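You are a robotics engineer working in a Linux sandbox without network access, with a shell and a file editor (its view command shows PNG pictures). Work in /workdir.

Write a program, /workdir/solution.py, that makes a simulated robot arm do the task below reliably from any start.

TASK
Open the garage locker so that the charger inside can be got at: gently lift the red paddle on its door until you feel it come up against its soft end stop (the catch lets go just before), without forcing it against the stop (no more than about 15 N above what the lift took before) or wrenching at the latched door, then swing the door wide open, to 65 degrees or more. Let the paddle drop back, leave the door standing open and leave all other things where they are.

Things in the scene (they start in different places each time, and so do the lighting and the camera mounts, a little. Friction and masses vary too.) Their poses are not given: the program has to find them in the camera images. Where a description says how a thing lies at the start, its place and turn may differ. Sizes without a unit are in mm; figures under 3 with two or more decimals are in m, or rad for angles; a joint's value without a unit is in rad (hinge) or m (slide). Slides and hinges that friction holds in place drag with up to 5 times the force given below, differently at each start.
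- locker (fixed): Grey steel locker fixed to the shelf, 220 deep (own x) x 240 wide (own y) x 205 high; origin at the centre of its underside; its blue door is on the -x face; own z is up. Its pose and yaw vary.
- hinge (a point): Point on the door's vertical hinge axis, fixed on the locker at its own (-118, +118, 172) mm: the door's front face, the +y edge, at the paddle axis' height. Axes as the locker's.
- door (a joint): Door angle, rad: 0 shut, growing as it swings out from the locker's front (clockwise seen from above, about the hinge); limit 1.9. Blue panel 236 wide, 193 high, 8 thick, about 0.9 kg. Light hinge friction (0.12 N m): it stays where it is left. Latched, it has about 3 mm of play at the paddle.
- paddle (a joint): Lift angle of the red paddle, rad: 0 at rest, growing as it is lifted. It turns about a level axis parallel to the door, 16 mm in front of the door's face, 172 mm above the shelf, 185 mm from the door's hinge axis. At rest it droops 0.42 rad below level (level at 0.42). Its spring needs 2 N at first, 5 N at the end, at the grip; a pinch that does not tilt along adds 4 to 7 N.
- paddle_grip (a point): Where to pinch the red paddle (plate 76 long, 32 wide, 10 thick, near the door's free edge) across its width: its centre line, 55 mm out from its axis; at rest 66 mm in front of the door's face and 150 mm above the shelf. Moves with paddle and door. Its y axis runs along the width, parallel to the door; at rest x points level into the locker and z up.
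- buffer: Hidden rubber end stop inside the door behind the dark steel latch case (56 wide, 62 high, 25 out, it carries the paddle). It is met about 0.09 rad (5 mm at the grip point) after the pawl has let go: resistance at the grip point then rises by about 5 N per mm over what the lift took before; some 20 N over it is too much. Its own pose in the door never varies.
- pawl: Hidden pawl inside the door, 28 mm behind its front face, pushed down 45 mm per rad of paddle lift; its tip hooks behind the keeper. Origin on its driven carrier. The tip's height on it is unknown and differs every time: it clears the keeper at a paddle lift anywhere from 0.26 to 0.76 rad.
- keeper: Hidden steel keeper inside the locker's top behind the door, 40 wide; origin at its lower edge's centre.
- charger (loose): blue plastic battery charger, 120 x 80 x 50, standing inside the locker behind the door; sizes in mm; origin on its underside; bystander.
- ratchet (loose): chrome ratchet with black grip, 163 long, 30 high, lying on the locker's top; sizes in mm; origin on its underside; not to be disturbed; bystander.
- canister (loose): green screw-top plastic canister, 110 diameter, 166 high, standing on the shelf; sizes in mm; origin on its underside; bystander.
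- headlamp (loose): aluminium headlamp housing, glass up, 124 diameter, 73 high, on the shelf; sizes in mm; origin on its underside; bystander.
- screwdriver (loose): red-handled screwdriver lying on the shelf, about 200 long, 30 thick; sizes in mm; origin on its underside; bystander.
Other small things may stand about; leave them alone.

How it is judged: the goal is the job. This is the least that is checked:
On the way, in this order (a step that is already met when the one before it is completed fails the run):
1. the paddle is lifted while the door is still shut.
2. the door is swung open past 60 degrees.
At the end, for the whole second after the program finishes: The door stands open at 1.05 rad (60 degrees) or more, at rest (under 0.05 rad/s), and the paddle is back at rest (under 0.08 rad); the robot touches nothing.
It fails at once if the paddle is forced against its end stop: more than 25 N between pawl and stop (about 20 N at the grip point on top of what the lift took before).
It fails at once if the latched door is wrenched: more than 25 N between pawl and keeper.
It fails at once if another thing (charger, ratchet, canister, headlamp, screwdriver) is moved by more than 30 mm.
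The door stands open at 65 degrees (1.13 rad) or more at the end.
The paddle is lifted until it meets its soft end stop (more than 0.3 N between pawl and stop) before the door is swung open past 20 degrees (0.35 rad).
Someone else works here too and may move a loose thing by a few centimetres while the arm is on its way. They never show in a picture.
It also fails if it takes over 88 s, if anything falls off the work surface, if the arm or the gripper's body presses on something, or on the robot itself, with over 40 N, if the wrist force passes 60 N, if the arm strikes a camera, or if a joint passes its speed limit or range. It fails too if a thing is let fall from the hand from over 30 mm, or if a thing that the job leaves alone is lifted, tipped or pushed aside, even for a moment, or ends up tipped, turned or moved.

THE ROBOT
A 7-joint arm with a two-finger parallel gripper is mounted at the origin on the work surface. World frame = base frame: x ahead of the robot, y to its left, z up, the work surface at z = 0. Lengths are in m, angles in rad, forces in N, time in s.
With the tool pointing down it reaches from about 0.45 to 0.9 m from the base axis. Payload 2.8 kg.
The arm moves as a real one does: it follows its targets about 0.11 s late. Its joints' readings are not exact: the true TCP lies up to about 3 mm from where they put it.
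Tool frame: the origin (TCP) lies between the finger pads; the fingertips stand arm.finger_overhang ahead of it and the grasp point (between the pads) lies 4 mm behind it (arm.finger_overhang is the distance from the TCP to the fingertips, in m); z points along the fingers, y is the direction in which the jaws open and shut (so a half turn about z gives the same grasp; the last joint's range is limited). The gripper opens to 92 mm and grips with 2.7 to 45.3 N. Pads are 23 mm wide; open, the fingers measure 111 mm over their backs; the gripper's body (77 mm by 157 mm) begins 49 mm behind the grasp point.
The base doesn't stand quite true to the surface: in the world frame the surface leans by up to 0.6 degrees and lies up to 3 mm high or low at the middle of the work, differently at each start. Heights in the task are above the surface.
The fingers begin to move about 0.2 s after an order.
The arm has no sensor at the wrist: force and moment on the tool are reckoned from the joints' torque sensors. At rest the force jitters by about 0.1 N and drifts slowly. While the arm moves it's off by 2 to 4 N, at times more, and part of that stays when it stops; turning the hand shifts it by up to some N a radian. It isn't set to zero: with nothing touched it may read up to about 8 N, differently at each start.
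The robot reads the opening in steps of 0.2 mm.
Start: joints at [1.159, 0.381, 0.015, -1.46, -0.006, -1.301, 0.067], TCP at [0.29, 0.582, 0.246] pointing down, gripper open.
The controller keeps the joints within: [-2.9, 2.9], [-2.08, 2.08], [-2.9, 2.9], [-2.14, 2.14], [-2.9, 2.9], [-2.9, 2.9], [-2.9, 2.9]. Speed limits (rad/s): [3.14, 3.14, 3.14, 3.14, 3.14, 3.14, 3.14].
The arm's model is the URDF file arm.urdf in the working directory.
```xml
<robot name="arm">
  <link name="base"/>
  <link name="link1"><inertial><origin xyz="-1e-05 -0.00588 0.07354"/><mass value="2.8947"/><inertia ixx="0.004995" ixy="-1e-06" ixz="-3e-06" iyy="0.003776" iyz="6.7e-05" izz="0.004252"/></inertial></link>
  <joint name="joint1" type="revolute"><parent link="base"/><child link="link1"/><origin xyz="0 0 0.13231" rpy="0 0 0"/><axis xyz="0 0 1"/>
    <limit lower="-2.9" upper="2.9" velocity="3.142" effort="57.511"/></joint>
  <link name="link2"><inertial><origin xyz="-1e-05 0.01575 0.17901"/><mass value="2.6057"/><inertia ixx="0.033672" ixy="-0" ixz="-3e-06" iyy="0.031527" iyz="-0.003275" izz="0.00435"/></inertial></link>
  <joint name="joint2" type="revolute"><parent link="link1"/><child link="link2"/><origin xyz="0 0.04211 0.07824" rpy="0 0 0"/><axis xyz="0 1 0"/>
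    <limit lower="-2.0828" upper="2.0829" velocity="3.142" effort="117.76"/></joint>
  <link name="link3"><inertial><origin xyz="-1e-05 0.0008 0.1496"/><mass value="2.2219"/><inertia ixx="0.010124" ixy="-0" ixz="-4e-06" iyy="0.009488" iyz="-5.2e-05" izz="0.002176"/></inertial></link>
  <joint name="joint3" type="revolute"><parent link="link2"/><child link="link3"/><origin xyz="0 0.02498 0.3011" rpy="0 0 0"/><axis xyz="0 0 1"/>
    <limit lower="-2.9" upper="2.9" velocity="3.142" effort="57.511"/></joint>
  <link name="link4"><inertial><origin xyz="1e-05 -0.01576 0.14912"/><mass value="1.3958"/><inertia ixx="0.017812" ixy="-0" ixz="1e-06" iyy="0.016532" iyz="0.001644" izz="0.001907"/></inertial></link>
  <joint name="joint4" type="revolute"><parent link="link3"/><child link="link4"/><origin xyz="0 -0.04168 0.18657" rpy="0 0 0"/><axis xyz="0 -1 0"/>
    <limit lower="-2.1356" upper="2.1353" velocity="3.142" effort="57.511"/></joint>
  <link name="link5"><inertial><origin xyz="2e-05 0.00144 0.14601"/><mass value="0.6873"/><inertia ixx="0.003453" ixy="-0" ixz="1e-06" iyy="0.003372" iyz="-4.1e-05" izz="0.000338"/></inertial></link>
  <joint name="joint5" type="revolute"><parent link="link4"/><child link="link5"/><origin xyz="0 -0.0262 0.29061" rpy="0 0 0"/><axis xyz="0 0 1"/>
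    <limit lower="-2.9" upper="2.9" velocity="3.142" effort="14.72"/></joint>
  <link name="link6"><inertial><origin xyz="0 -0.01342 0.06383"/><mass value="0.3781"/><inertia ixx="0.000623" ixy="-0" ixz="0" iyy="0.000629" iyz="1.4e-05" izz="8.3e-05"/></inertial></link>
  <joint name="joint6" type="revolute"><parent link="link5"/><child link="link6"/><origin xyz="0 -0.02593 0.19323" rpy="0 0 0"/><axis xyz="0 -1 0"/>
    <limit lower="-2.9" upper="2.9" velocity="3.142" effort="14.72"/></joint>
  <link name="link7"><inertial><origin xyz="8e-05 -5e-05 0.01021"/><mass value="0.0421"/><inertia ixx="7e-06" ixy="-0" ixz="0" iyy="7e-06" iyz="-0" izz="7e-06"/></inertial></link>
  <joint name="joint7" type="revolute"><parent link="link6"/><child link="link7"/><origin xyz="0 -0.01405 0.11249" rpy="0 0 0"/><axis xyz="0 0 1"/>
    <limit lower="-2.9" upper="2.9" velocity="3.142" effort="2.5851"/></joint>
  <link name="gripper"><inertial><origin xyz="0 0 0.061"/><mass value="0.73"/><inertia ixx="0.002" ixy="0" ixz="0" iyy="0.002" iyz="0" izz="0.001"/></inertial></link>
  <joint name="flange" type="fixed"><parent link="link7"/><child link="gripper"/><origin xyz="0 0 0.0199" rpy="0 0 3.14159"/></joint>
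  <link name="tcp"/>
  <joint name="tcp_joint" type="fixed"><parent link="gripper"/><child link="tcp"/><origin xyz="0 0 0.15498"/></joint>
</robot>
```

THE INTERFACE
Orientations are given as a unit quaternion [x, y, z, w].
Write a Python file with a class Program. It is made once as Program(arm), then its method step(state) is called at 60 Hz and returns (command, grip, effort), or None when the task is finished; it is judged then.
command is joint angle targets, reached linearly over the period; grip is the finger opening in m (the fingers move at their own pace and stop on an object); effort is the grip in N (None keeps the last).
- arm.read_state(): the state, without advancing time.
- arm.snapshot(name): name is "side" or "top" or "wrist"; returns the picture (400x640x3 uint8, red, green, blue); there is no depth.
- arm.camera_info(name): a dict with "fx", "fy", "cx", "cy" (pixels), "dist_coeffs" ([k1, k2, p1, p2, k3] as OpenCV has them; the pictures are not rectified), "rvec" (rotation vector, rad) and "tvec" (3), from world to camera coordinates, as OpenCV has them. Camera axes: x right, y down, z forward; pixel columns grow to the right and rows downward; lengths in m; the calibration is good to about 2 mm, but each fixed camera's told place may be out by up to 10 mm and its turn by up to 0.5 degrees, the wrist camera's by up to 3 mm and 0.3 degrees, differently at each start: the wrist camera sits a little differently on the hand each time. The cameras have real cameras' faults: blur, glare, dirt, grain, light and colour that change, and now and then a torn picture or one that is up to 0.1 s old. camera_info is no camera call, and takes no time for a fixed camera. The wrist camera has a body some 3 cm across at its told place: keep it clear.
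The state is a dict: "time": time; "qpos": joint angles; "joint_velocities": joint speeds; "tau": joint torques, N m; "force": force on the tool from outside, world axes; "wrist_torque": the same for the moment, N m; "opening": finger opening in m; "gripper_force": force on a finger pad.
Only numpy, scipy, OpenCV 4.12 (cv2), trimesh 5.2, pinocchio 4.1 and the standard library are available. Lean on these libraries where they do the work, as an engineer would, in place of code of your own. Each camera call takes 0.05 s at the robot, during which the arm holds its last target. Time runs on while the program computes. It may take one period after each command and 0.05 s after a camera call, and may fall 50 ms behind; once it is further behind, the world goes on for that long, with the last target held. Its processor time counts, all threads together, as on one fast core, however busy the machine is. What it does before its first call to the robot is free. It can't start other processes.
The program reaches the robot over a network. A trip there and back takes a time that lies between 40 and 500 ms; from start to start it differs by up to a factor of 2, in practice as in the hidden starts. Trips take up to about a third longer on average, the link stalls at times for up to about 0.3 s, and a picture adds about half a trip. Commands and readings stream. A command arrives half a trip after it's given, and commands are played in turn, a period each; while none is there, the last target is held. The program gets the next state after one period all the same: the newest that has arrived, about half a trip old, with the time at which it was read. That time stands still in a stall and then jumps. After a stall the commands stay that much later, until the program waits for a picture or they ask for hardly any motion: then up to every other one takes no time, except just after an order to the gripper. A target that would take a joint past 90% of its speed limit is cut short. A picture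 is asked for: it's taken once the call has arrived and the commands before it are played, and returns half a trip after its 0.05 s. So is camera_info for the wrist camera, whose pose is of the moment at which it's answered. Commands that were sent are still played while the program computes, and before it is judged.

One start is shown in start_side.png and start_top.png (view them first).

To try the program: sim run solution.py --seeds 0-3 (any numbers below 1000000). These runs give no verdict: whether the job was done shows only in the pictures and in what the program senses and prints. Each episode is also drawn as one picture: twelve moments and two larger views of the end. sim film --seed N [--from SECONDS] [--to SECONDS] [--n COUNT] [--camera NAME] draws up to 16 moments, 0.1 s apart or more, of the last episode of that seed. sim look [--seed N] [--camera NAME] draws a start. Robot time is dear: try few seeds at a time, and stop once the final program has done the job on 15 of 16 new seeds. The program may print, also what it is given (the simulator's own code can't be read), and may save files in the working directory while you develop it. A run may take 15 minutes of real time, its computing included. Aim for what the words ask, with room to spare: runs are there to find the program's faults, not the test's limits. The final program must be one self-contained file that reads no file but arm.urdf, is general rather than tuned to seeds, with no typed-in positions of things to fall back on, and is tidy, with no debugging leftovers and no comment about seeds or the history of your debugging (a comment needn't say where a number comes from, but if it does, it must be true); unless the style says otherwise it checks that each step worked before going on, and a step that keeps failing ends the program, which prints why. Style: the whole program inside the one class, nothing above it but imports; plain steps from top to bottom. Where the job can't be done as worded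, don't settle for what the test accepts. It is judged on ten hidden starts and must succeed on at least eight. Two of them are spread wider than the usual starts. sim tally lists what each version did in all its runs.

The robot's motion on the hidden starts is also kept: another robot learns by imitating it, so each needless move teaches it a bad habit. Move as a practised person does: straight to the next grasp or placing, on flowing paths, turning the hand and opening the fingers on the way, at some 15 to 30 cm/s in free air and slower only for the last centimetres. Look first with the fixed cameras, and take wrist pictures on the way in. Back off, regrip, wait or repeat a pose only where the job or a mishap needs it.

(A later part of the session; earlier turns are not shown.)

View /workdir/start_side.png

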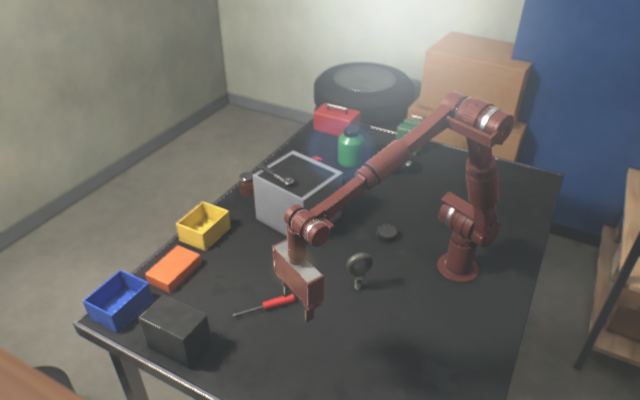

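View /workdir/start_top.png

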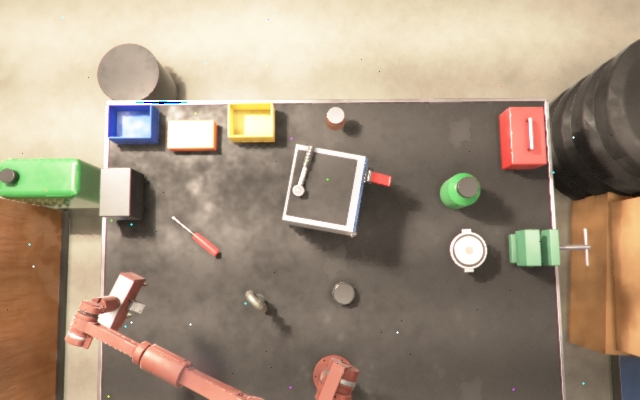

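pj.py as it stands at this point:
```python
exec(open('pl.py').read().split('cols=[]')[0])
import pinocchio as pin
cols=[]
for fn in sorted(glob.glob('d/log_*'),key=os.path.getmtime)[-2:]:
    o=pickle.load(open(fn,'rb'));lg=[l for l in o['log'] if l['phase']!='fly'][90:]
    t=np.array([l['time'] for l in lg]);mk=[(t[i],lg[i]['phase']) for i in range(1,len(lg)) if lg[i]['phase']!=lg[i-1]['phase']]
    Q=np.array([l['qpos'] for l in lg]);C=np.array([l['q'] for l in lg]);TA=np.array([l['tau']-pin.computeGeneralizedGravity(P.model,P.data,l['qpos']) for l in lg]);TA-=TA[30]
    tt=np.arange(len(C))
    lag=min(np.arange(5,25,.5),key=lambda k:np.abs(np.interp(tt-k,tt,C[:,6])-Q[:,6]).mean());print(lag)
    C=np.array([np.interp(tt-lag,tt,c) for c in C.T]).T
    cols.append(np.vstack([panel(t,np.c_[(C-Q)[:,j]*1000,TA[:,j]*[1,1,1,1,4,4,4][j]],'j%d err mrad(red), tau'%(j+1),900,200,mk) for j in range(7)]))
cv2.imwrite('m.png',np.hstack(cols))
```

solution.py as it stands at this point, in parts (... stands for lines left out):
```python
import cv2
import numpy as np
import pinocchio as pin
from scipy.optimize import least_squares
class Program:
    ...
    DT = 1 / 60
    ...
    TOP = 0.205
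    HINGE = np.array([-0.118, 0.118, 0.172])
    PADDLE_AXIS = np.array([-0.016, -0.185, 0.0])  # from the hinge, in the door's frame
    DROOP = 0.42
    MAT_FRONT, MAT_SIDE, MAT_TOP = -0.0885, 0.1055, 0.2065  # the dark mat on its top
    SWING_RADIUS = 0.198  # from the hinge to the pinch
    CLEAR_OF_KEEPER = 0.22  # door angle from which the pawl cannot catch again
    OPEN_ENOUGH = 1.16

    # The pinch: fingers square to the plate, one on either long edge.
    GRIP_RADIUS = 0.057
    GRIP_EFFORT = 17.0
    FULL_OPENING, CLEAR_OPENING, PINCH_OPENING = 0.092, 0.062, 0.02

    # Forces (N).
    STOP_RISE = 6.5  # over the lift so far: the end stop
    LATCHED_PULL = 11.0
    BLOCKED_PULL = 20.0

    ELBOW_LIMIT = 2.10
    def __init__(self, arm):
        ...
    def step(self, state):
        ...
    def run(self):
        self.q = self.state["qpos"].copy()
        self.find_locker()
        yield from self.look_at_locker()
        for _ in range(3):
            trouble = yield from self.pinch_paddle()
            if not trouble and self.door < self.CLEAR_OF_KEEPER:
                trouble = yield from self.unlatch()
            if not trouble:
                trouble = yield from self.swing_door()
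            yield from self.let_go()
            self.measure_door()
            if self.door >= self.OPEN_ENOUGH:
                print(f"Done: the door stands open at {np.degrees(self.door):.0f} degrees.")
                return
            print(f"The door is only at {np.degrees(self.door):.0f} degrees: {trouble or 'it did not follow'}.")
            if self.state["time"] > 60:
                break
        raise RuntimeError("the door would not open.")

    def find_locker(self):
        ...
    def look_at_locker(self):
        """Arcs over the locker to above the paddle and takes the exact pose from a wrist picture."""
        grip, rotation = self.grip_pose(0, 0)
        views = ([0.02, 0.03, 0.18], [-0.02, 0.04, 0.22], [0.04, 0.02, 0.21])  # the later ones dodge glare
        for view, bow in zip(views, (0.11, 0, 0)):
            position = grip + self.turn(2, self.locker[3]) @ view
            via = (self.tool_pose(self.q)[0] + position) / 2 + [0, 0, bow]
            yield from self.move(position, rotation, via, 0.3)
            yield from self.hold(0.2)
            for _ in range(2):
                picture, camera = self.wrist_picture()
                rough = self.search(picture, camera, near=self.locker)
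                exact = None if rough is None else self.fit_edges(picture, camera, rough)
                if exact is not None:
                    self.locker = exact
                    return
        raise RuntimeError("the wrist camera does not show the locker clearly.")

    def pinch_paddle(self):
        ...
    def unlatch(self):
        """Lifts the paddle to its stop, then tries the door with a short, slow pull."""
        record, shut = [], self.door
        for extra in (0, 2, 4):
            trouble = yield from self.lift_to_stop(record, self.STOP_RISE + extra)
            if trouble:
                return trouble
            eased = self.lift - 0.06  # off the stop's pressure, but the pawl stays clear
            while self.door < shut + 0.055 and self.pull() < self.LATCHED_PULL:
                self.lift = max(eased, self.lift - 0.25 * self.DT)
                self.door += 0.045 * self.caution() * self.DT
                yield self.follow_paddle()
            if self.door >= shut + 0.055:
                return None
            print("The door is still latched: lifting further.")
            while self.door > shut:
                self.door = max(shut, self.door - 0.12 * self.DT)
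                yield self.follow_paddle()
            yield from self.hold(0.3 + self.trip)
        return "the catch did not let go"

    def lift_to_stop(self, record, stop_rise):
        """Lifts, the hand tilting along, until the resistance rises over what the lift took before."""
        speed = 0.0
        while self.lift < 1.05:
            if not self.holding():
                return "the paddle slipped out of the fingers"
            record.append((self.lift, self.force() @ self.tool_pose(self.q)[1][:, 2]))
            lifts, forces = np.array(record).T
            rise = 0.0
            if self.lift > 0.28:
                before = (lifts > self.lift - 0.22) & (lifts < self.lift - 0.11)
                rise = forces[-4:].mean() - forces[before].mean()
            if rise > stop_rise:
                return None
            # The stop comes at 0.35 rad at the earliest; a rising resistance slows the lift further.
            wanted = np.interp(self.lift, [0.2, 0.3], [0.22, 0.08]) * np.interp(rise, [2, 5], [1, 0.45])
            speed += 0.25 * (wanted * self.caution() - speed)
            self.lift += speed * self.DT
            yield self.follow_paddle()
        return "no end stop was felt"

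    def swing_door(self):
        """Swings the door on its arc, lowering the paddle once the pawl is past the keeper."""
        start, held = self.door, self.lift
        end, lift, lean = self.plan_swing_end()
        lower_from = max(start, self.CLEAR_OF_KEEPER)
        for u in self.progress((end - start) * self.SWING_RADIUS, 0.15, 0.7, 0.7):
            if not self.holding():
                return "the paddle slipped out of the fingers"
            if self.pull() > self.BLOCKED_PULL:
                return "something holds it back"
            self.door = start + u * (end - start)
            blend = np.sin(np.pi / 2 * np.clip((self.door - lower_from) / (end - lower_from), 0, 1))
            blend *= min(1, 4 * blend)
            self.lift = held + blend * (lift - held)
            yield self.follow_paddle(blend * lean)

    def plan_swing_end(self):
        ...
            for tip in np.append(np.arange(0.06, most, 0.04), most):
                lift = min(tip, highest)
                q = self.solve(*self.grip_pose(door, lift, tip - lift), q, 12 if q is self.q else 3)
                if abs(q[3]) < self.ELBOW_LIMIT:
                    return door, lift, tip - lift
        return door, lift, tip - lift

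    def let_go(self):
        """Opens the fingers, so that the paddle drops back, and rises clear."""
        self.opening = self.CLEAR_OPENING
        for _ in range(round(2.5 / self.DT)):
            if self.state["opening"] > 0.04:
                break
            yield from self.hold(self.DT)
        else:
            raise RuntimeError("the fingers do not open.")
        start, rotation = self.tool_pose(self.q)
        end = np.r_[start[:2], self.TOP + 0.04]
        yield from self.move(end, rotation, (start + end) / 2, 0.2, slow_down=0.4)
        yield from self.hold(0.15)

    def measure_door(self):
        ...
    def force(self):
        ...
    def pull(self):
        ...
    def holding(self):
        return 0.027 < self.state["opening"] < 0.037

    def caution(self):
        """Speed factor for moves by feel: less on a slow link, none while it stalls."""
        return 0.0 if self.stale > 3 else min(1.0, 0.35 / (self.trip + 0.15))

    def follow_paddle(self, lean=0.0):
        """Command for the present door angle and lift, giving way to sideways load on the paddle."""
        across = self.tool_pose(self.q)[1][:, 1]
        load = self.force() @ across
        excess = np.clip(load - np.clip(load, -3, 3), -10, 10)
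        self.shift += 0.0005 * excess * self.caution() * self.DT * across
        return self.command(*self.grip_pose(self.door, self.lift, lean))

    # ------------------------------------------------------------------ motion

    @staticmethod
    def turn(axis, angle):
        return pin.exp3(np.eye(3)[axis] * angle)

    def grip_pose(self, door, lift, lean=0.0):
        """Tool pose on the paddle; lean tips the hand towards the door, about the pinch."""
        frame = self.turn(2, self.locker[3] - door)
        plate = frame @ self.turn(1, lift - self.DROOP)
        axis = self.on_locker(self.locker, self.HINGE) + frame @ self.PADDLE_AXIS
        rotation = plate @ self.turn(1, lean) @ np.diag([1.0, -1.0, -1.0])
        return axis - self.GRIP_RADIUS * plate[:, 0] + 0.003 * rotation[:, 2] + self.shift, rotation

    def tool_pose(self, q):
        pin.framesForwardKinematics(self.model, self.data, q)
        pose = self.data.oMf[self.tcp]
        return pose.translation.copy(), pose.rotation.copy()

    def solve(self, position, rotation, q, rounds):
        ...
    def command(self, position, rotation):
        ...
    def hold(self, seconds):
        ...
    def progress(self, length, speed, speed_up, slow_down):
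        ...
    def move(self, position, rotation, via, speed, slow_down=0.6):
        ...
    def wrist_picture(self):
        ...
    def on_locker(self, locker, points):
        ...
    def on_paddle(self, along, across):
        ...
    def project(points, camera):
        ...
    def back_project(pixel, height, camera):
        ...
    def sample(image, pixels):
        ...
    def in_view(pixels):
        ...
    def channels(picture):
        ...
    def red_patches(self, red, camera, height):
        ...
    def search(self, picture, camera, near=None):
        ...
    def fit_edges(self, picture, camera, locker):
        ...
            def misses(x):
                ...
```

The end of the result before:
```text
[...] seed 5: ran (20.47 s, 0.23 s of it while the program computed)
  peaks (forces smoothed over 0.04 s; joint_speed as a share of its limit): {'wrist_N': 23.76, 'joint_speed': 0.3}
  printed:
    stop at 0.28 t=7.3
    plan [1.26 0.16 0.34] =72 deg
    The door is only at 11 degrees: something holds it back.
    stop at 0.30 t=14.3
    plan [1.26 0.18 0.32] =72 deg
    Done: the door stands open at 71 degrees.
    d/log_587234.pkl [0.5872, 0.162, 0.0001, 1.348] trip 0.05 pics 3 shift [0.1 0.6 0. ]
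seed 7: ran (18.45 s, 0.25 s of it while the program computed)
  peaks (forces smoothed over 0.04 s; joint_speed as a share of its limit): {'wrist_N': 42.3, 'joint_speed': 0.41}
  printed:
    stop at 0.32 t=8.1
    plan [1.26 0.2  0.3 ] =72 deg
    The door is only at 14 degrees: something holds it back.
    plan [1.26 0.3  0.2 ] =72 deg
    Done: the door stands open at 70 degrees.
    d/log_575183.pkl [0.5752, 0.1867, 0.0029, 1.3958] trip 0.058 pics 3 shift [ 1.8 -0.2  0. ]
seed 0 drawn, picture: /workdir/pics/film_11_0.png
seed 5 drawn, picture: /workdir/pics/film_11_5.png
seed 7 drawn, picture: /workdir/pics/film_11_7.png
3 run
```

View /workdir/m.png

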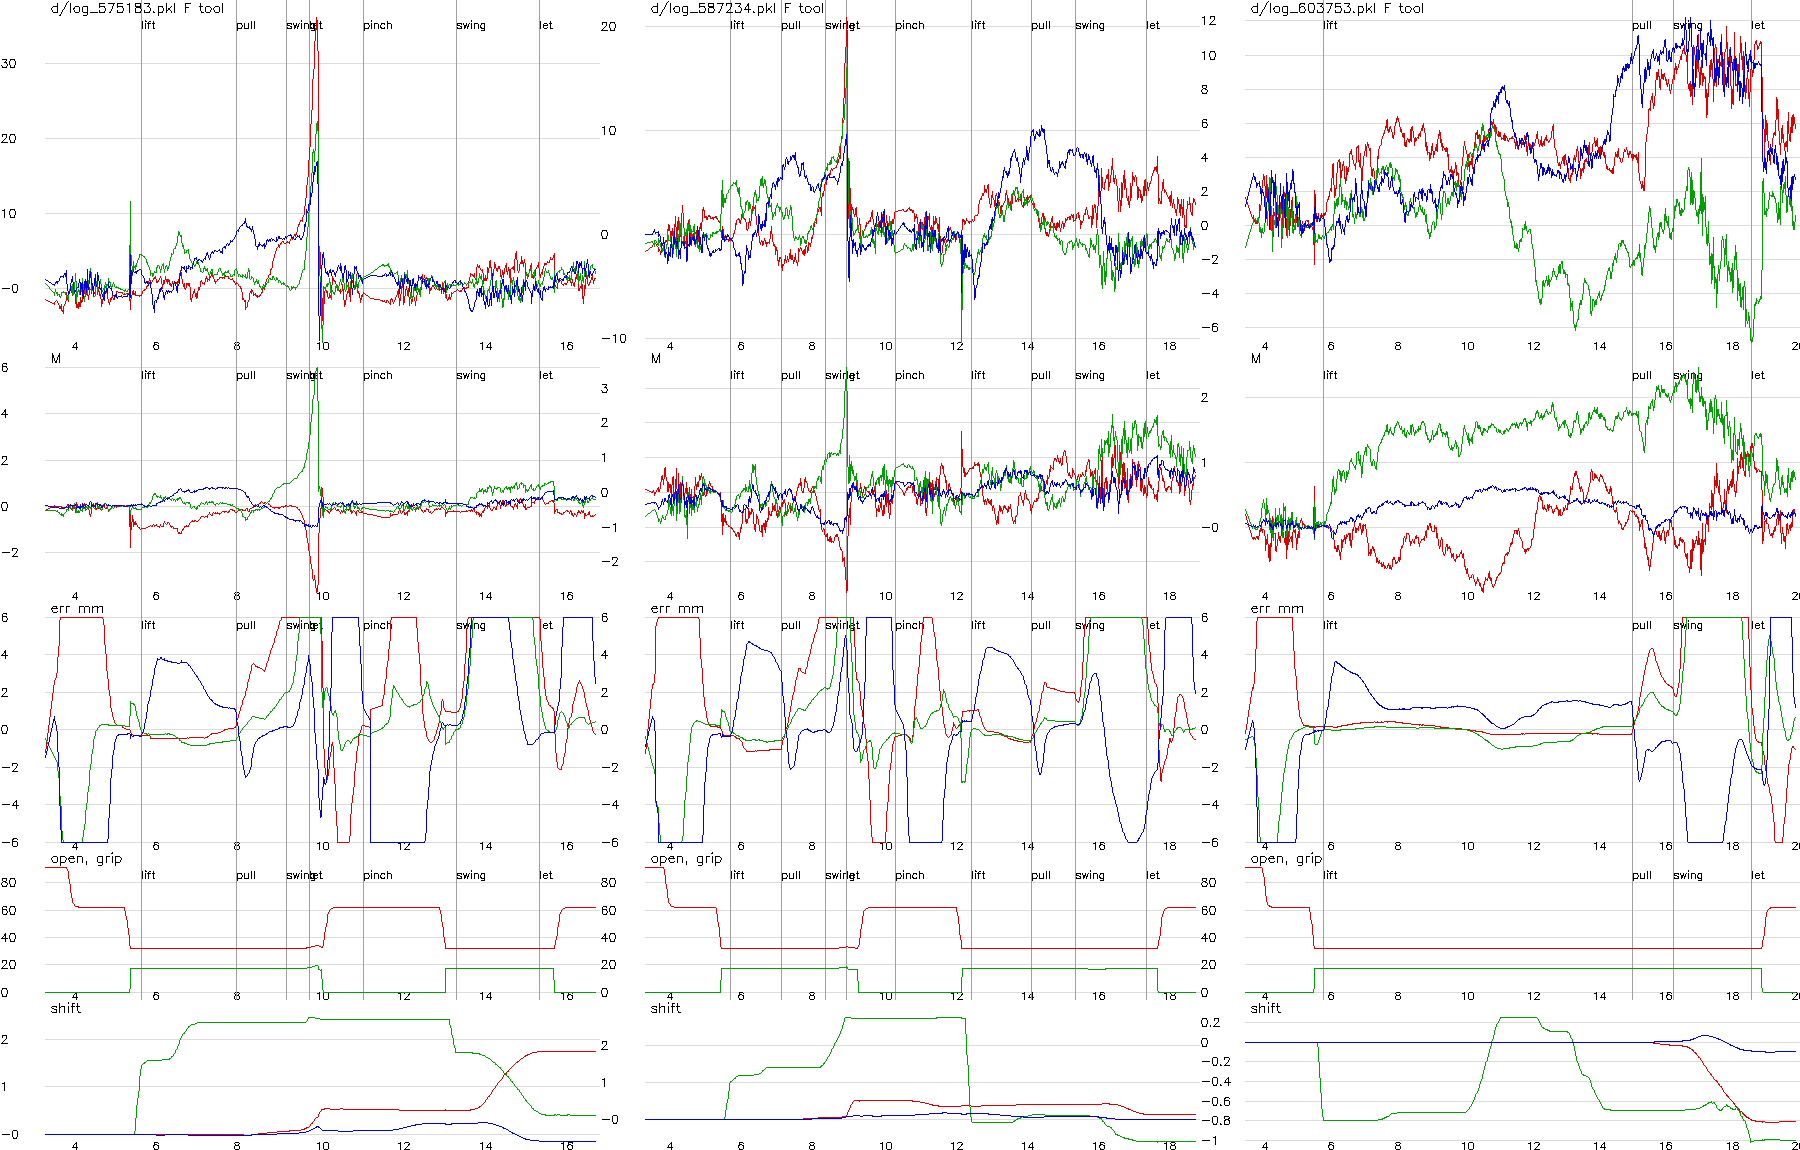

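```bash
cd /workdir; cat > pj.py <<'E'
exec(open('pl.py').read().split('cols=[]')[0])
import pinocchio as pin
cols=[]
for fn in sys.argv[1:]:
    o=pickle.load(open(fn,'rb'));lg=o['log'];k=[i for i,l in enumerate(lg) if l['phase']=='swing'][0];lg=lg[:k]
    t=np.array([l['time'] for l in lg]);mk=[(t[i],lg[i]['phase']) for i in range(1,len(lg)) if lg[i]['phase']!=lg[i-1]['phase']]
    V=np.array([l['joint_velocities'] for l in lg]);X=[];TA=[]
    for l in lg:
        J=pin.computeFrameJacobian(P.model,P.data,l['qpos'],P.tcp,pin.LOCAL_WORLD_ALIGNED);p,R=P.tool_pose(l['qpos'])
        M=l['wrist_torque']-np.cross(R[:,2]*.155,l['force'])
        X.append(-J.T@np.r_[l['force'],M]);TA.append(l['tau']-pin.computeGeneralizedGravity(P.model,P.data,l['qpos']))
    X=np.array(X);TA=np.array(TA)
    cols.append(np.vstack([panel(t,np.c_[X[:,j]-X[0,j],TA[:,j]-TA[0,j],np.tanh(V[:,j]/.01)*[2,2,1,2,.5,.5,.3][j]],'j%d JtF(red), tau-g(green), dir(blue)'%(j+1),1800//len(sys.argv[1:]),200,mk) for j in range(7)]))
cv2.imwrite('m.png',np.hstack(cols))
E
python3 pj.py d/log_603753.pkl d/log_575183.pkl
```

View /workdir/m.png

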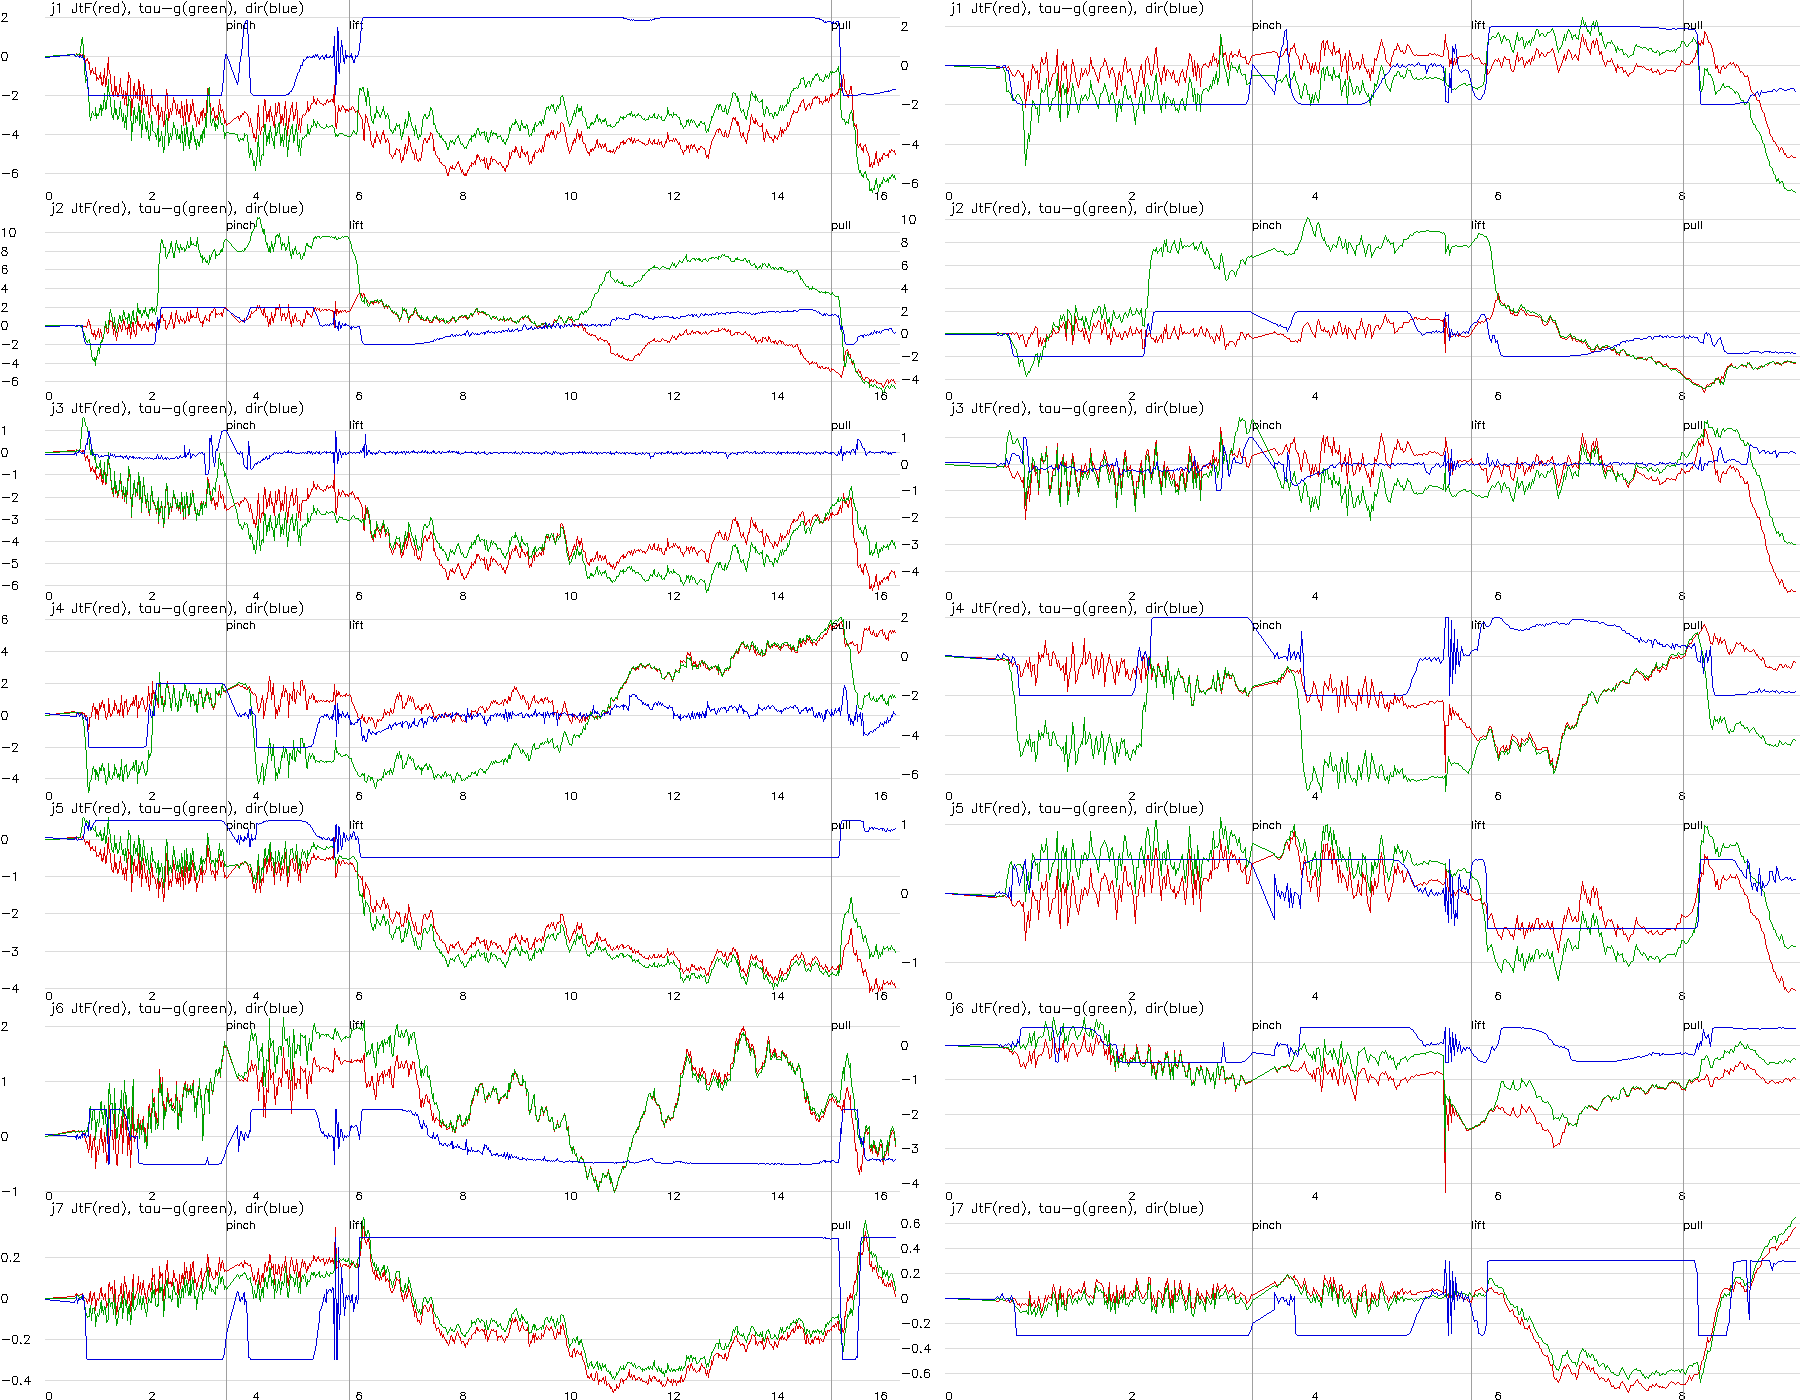

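```bash
cd /workdir; cat > pt.py <<'E'
exec(open('pl.py').read().split('cols=[]')[0])
np.set_printoptions(precision=3,suppress=True)
from scipy.ndimage import uniform_filter1d as U
rows=[]
for fn in sorted(glob.glob('d/log_*'),key=os.path.getmtime):
    o=pickle.load(open(fn,'rb'));lg=o['log'];P.locker=o['L']
    T=[P.tool_pose(l['qpos']) for l in lg];F=np.array([R.T@l['force'] for l,(p,R) in zip(lg,T)]);M=np.array([R.T@l['wrist_torque'] for l,(p,R) in zip(lg,T)])
    k=np.array([l['phase']=='fly' for l in lg]);f=(F-U(F,30,axis=0))[k][20:-20];m=(M-U(M,30,axis=0))[k][20:-20]
    A=np.linalg.lstsq(f,m,rcond=None)[0];print(fn,f.std(0),A[0,1],A[1,0],(m-f@A).std(0))
    k=[i for i,l in enumerate(lg) if l['phase']=='lift'];k=np.arange(k[0]-40,[i for i,l in enumerate(lg) if l['phase']=='swing'][0])
    Fw=np.array([l['force'] for l in lg]);Mw=np.array([l['wrist_torque'] for l in lg]);z=k[0]-(60 if 'zero' not in lg[0] else 0)
    F=np.array([R.T@(x-Fw[z]) for x,(p,R) in zip(Fw,T)]);M=np.array([R.T@(x-Mw[z]) for x,(p,R) in zip(Mw,T)])
    my=(M[:,1]-.152*F[:,0])/.057;t=np.array([l['time'] for l in lg])
    R0=P.turn(2,P.locker[3]);ax=P.on_locker(P.locker,P.HINGE+P.PADDLE_AXIS);v=np.array([R0.T@(p-.003*R[:,2]-ax) for p,R in T]);th=np.arctan2(v[:,2],-v[:,0])+.42
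    rot=np.array([np.arctan2((R0.T@R[:,2])[0],-R[2,2]) for p,R in T])
    rows.append(np.hstack([panel(t[k],np.c_[F[k,2],my[k],F[k,2]+my[k]],fn+' Fz(red) My/r(green) sum(blue)',900,280),panel(t[k],np.c_[(th-(.42-rot))[k]*100,th[k]*10],'pos-rot crad (red), th*10',900,280)]))
cv2.imwrite('m.png',np.vstack(rows))
E
python3 pt.py
```

View /workdir/m.png

```text
d/log_551547.pkl [0.867 0.829 0.816] 0.028861374014174414 -0.027901973938813246 [0.012 0.016 0.016]
d/log_603978.pkl [0.913 0.837 0.849] 0.16353251495553378 -0.16398066935388883 [0.017 0.019 0.01 ]
d/log_575183.pkl [0.882 0.928 0.846] 0.11423642051029693 -0.11358631576567332 [0.013 0.012 0.014]
d/log_587234.pkl [0.779 0.942 0.867] 0.2922675485401368 -0.30634673845402716 [0.028 0.038 0.03 ]
d/log_603753.pkl [0.922 0.832 0.852] 0.16555960710199452 -0.16604880559412272 [0.016 0.017 0.01 ]
```

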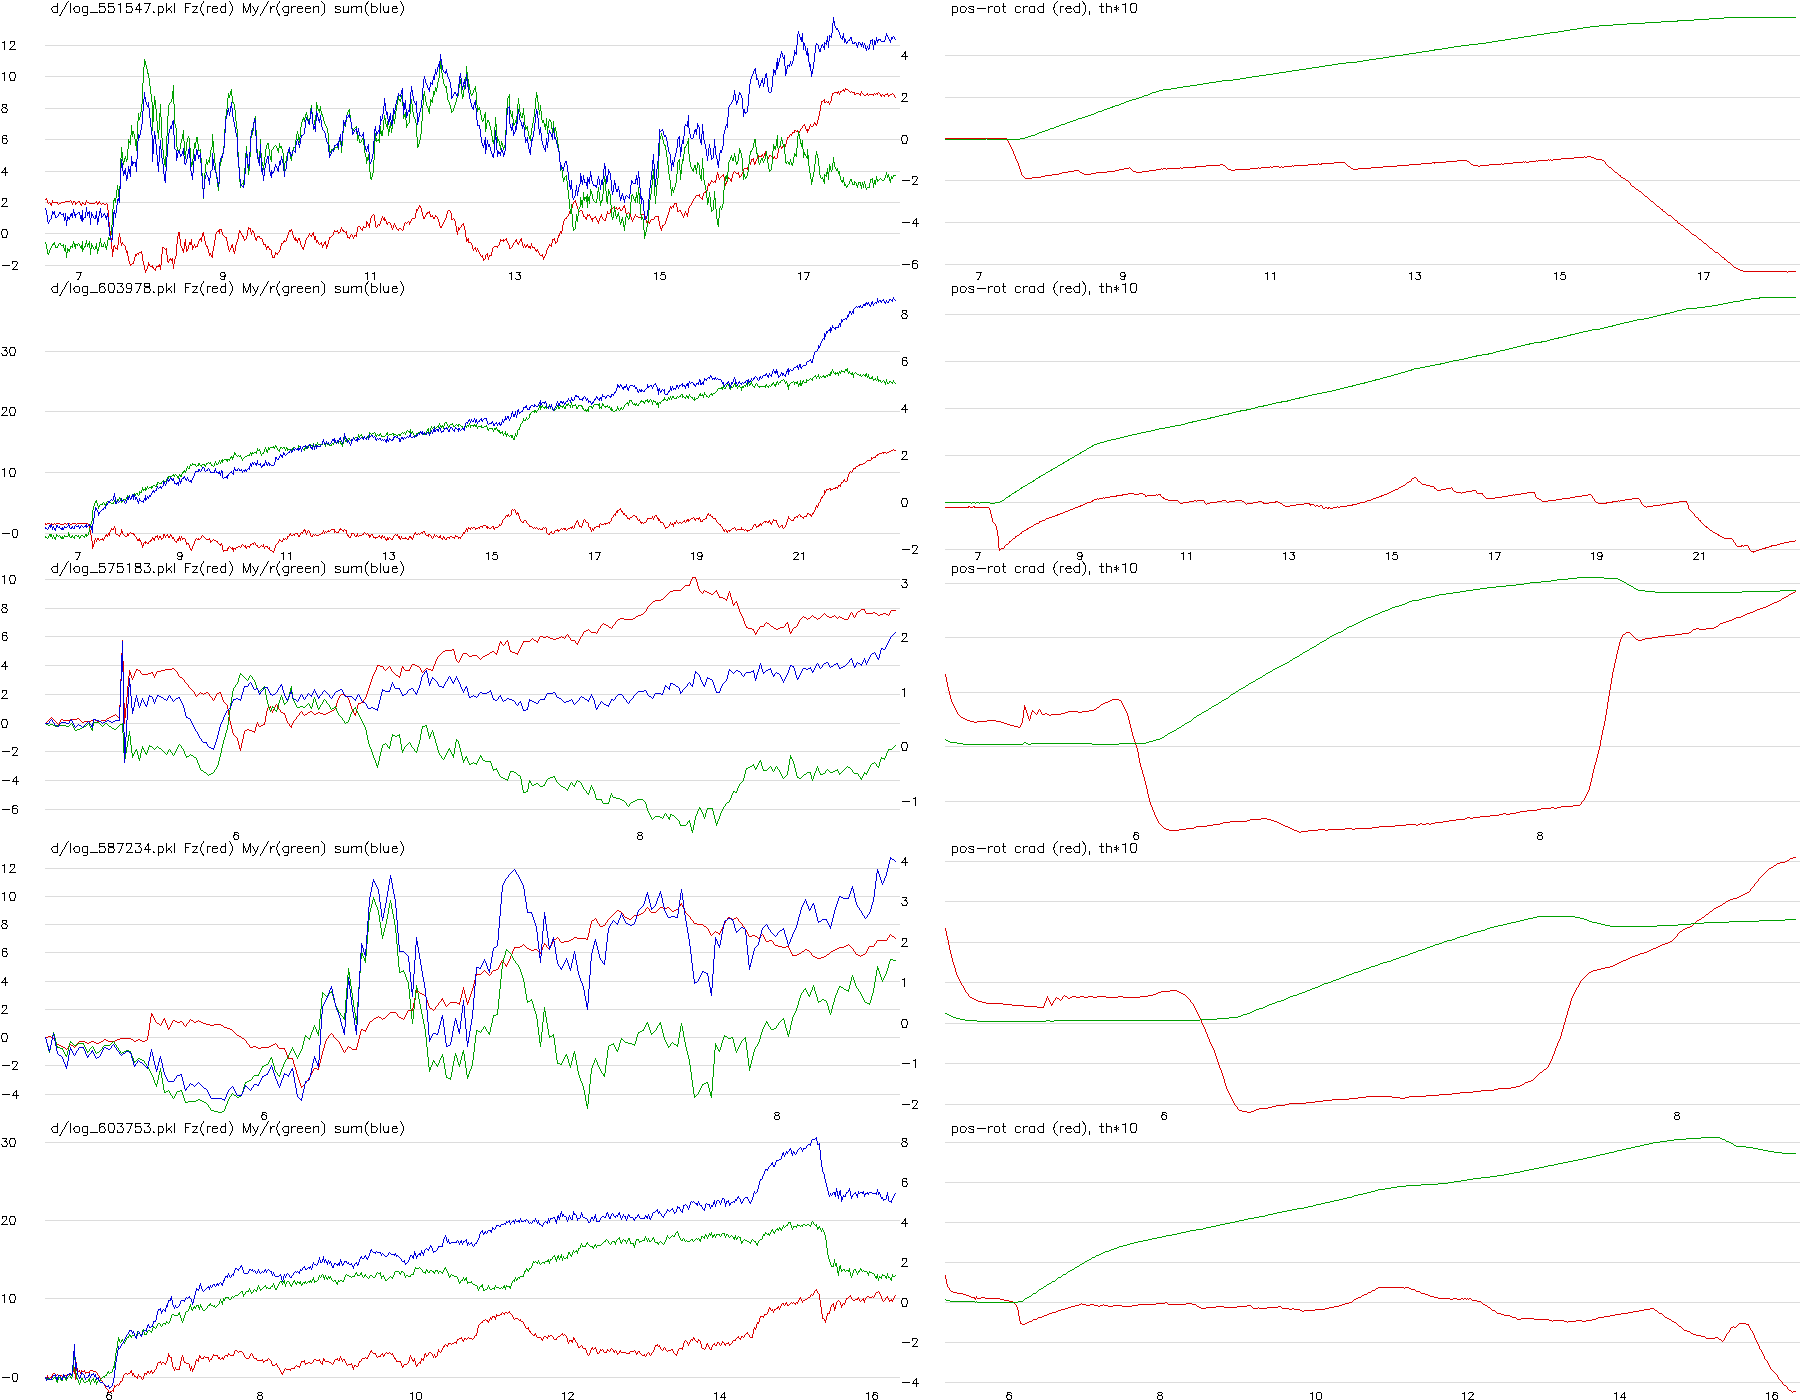

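```bash
cd /workdir; cat > pq.py <<'E'
exec(open('pl.py').read().split('cols=[]')[0])
for fn in ['d/log_575183.pkl','d/log_587234.pkl','d/log_603753.pkl']:
    o=pickle.load(open(fn,'rb'));lg=o['log'];P.locker=o['L'];k=[i for i,l in enumerate(lg) if l['phase']=='pull'][0];print(fn)
    R=P.turn(2,P.locker[3]);p0=P.tool_pose(lg[k]['qpos'])[0];c0=P.tool_pose(lg[k]['q'])[0]
    for l in lg[k:k+125:8]: print('%.1f %.1f F %.1f'%(-(P.tool_pose(l['q'])[0]-c0)@R[:,0]*1e3,-(P.tool_pose(l['qpos'])[0]-p0)@R[:,0]*1e3,(l['force']-l['zero'])@R[:,0]),end=' | ')
    print()
E
python3 pq.py
python3 - <<'E'
s=open('solution.py').read()
def rep(a,b):
    global s
    assert s.count(a)==1,a
    s=s.replace(a,b)
def between(a,b,new):
    global s
    i=s.index(a);j=s.index(b,i);s=s[:i]+new+s[j:]
rep('''    # The pinch: fingers square to the plate, one on either long edge.
    GRIP_RADIUS = 0.057
    GRIP_EFFORT = 17.0
''','''    # The pinch: a finger on either long edge. The hand keeps its tilt while the paddle turns between
    # the pads: their drag then is steady, and the force reading does not drift with the hand's turn.
    TILT = 0.25  # from upright, away from the door
    GRIP_RADIUS = 0.057
    GRIP_DEPTH = 0.006  # of the TCP past the middle of the plate
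    GRIP_EFFORT = 20.0
''')
rep("    OPEN_ENOUGH","    CARRY_LIFT = 0.3  # paddle lift at the end of the swing\n    OPEN_ENOUGH")
rep("views = ([0.02, 0.03, 0.18], [-0.02, 0.04, 0.22], [0.04, 0.02, 0.21])","views = ([0.035, 0.03, 0.18], [0.0, 0.04, 0.22], [0.06, 0.02, 0.22])")
between("    def grip_pose","    def tool_pose",'''    def plate_axes(self, door, lift):
        """Columns: along the paddle towards its axis, across it, and the way it lifts."""
        return self.turn(2, self.locker[3] - door) @ self.turn(1, lift - self.DROOP)

    def grip_pose(self, door, lift, tilt=TILT):
        """Tool position and rotation on the paddle, with the wrist camera on the door's side."""
        frame = self.turn(2, self.locker[3] - door)
        axis = self.on_locker(self.locker, self.HINGE) + frame @ self.PADDLE_AXIS
        pinch = axis - self.GRIP_RADIUS * self.plate_axes(door, lift)[:, 0] + self.shift
        rotation = frame @ self.turn(1, -tilt) @ np.diag([1.0, -1.0, -1.0])
        return pinch + self.GRIP_DEPTH * rotation[:, 2], rotation

''')
rep("def follow_paddle(self, lean=0.0)","def follow_paddle(self, tilt=TILT)")
rep("self.grip_pose(self.door, self.lift, lean))","self.grip_pose(self.door, self.lift, tilt))")
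rep("self.force() @ self.tool_pose(self.q)[1][:, 2]))","-self.force() @ self.plate_axes(self.door, self.lift)[:, 2]))")
rep("Lifts, the hand tilting along, until","Lifts until")
rep("if self.lift > 0.28:","if self.lift > 0.33:")
between("            eased = self.lift","            print(\"The door is still",'''            eased = self.lift - 0.05  # off the stop's pressure, but the pawl stays clear
            outwards = -self.turn(2, self.locker[3] - shut)[:, 0]
            start = self.tool_pose(self.state["qpos"])[0]
            while self.pull() < self.LATCHED_PULL and self.door < shut + 0.13:
                if (self.tool_pose(self.state["qpos"])[0] - start) @ outwards > 0.009:  # well past its play
                    return None
                self.lift = max(eased, self.lift - 0.25 * self.DT)
                self.door += 0.06 * self.caution() * self.DT
                yield self.follow_paddle()
''')
between("        end, lift, lean = self.plan","        lower_from","        end, tilt = self.plan_swing_end()\n")
between("            self.lift = held + blend","    def let_go",'''            self.lift = held + blend * (self.CARRY_LIFT - held)
            yield self.follow_paddle(self.TILT + blend * (tilt - self.TILT))

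    def plan_swing_end(self):
        """Door angle and hand tilt at the end of the swing.

        The open door brings the hand near the base, where the elbow may run out of travel.
        Tipping the hand towards the door keeps the wrist further out.
        """
        q = self.solve(*self.grip_pose(1.33, self.CARRY_LIFT), self.q, 12)
        for door, least_tilt in ((1.33, 0.0), (1.26, -0.15), (1.21, -0.2)):
            for tilt in np.arange(self.TILT, least_tilt - 0.01, -0.05):
                q = self.solve(*self.grip_pose(door, self.CARRY_LIFT, tilt), q, 3)
                if abs(q[3]) < self.ELBOW_LIMIT:
                    return door, tilt
        return door, tilt

''')
open('solution.py','w').write(s)
E
mkdir -p old; mv d/log_* old/
cat > pt.py <<'E'
exec(open('pl.py').read().split('cols=[]')[0])
from scipy.ndimage import uniform_filter1d as U
rows=[]
for fn in sorted(glob.glob('d/log_*'),key=os.path.getmtime)[-int(sys.argv[1]):]:
    o=pickle.load(open(fn,'rb'));lg=o['log'];P.locker=o['L']
    k=[i for i,l in enumerate(lg) if l['phase']=='lift'];lg=lg[k[0]-20:];t=np.array([l['time'] for l in lg]);mk=[(t[i],'%s %.2f'%(lg[i]['phase'],lg[i]['th'])) for i in range(1,len(lg)) if lg[i]['phase']!=lg[i-1]['phase']]
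    F=np.array([P.plate_axes(l['ph'],l['th']).T@(l['force']-l['zero'])*[1,1,-1] for l in lg])
    n=[i for i,l in enumerate(lg) if l['phase']=='pull'][-1]
    E=np.array([P.plate_axes(l['ph'],l['th'])[:,2]@(P.tool_pose(l['q'])[0]-P.tool_pose(l['qpos'])[0]) for l in lg])*1e3;E[n:]=0
    rows.append(panel(t,np.c_[F,E],fn+' radial(r) side(g) lift(b) lag mm(k)',900,330 if int(sys.argv[1])<9 else 220,mk))
if len(rows)%2: rows.append(rows[0]*0)
cv2.imwrite('m.png',np.vstack([np.hstack(rows[i:i+2]) for i in range(0,len(rows),2)]))
E
cat solution.py wrap.txt > dev.py; sim run dev.py --seeds 0,1,5,7; python3 pt.py 4
```

View /workdir/m.png

```text
d/log_575183.pkl
0.0 0.0 F 2.5 | 0.8 0.0 F 1.9 | 1.6 -0.0 F -0.4 | 2.7 -0.1 F 2.1 | 3.8 0.9 F 1.0 | 4.9 2.2 F 2.0 | 6.0 2.6 F 3.7 | 7.1 2.9 F 6.2 | 8.2 3.0 F 7.5 | 9.3 3.2 F 8.1 | 9.9 3.3 F 8.6 | 13.1 3.4 F 8.9 | 21.1 3.6 F 10.9 | 33.7 4.5 F 15.4 | 39.3 6.0 F 25.8 | 39.3 7.8 F 34.7 | 
d/log_587234.pkl
0.0 0.0 F -2.6 | 0.7 0.3 F -2.3 | 1.5 0.1 F -2.0 | 2.6 -0.1 F -1.7 | 3.7 0.2 F -0.9 | 4.8 1.4 F -1.2 | 5.9 1.5 F -0.8 | 7.0 1.7 F 1.1 | 8.1 1.9 F 2.6 | 9.2 2.0 F 4.5 | 9.8 2.1 F 5.9 | 13.0 2.1 F 6.3 | 21.0 2.2 F 6.7 | 33.7 2.6 F 11.5 | 41.3 7.9 F 5.3 | 41.3 32.4 F 1.5 | 
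d/log_603753.pkl
0.0 0.0 F -0.1 | 1.8 -0.1 F -0.5 | 3.3 -0.2 F -0.9 | 4.4 0.2 F -0.3 | 5.5 0.6 F 3.0 | 6.6 1.8 F 3.1 | 7.7 3.8 F 4.6 | 8.8 5.4 F 4.6 | 9.9 6.8 F 4.1 | 11.0 8.0 F 3.9 | 11.5 9.0 F 4.4 | 14.8 10.0 F 5.3 | 22.7 11.2 F 4.9 | 35.4 15.9 F 3.2 | 51.1 25.5 F 6.2 | 67.5 39.0 F 6.4 | 
seed 0: ran (23.28 s, 0.28 s of it while the program computed)
  peaks (forces smoothed over 0.04 s; joint_speed as a share of its limit): {'wrist_N': 14.18, 'joint_speed': 0.26}
  printed:
    stop at 0.98 t=16.4
    plan [1.33 0.1 ] =76 deg
    Done: the door stands open at 73 degrees.
    d/log_603000.pkl [0.603, 0.161, 0.004, 1.4863] trip 0.05 pics 3 shift [ 0.7 -0.1  0. ]
seed 1: ran (18.21 s, 0.19 s of it while the program computed)
  peaks (forces smoothed over 0.04 s; joint_speed as a share of its limit): {'wrist_N': 12.85, 'joint_speed': 0.3}
  printed:
    stop at 0.61 t=11.6
    plan [1.33 0.25] =76 deg
    Done: the door stands open at 73 degrees.
    d/log_551392.pkl [0.5514, 0.0843, 0.0003, 1.813] trip 0.058 pics 2 shift [ 2.6  1.1 -0. ]
seed 5: ran (15.97 s, 0.21 s of it while the program computed)
  peaks (forces smoothed over 0.04 s; joint_speed as a share of its limit): {'wrist_N': 19.08, 'joint_speed': 0.37}
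  printed:
    stop at 0.47 t=9.7
    plan [ 1.26 -0.1 ] =72 deg
    Done: the door stands open at 70 degrees.
    d/log_589624.pkl [0.5896, 0.1611, -0.0005, 1.3464] trip 0.05 pics 2 shift [-0.9  0.1  0. ]
seed 7: ran (17.93 s, 0.22 s of it while the program computed)
  peaks (forces smoothed over 0.04 s; joint_speed as a share of its limit): {'wrist_N': 16.61, 'joint_speed': 0.36}
  printed:
    stop at 0.59 t=11.2
    plan [ 1.26 -0.1 ] =72 deg
    Done: the door stands open at 70 degrees.
    d/log_577621.pkl [0.5776, 0.1832, 0.0031, 1.3904] trip 0.058 pics 2 shift [-0.5  0.4 -0. ]
seed 0 drawn, picture: /workdir/pics/film_15_0.png
seed 1 drawn, picture: /workdir/pics/film_15_1.png
seed 5 drawn, picture: /workdir/pics/film_15_5.png
seed 7 drawn, picture: /workdir/pics/film_15_7.png
4 run
```

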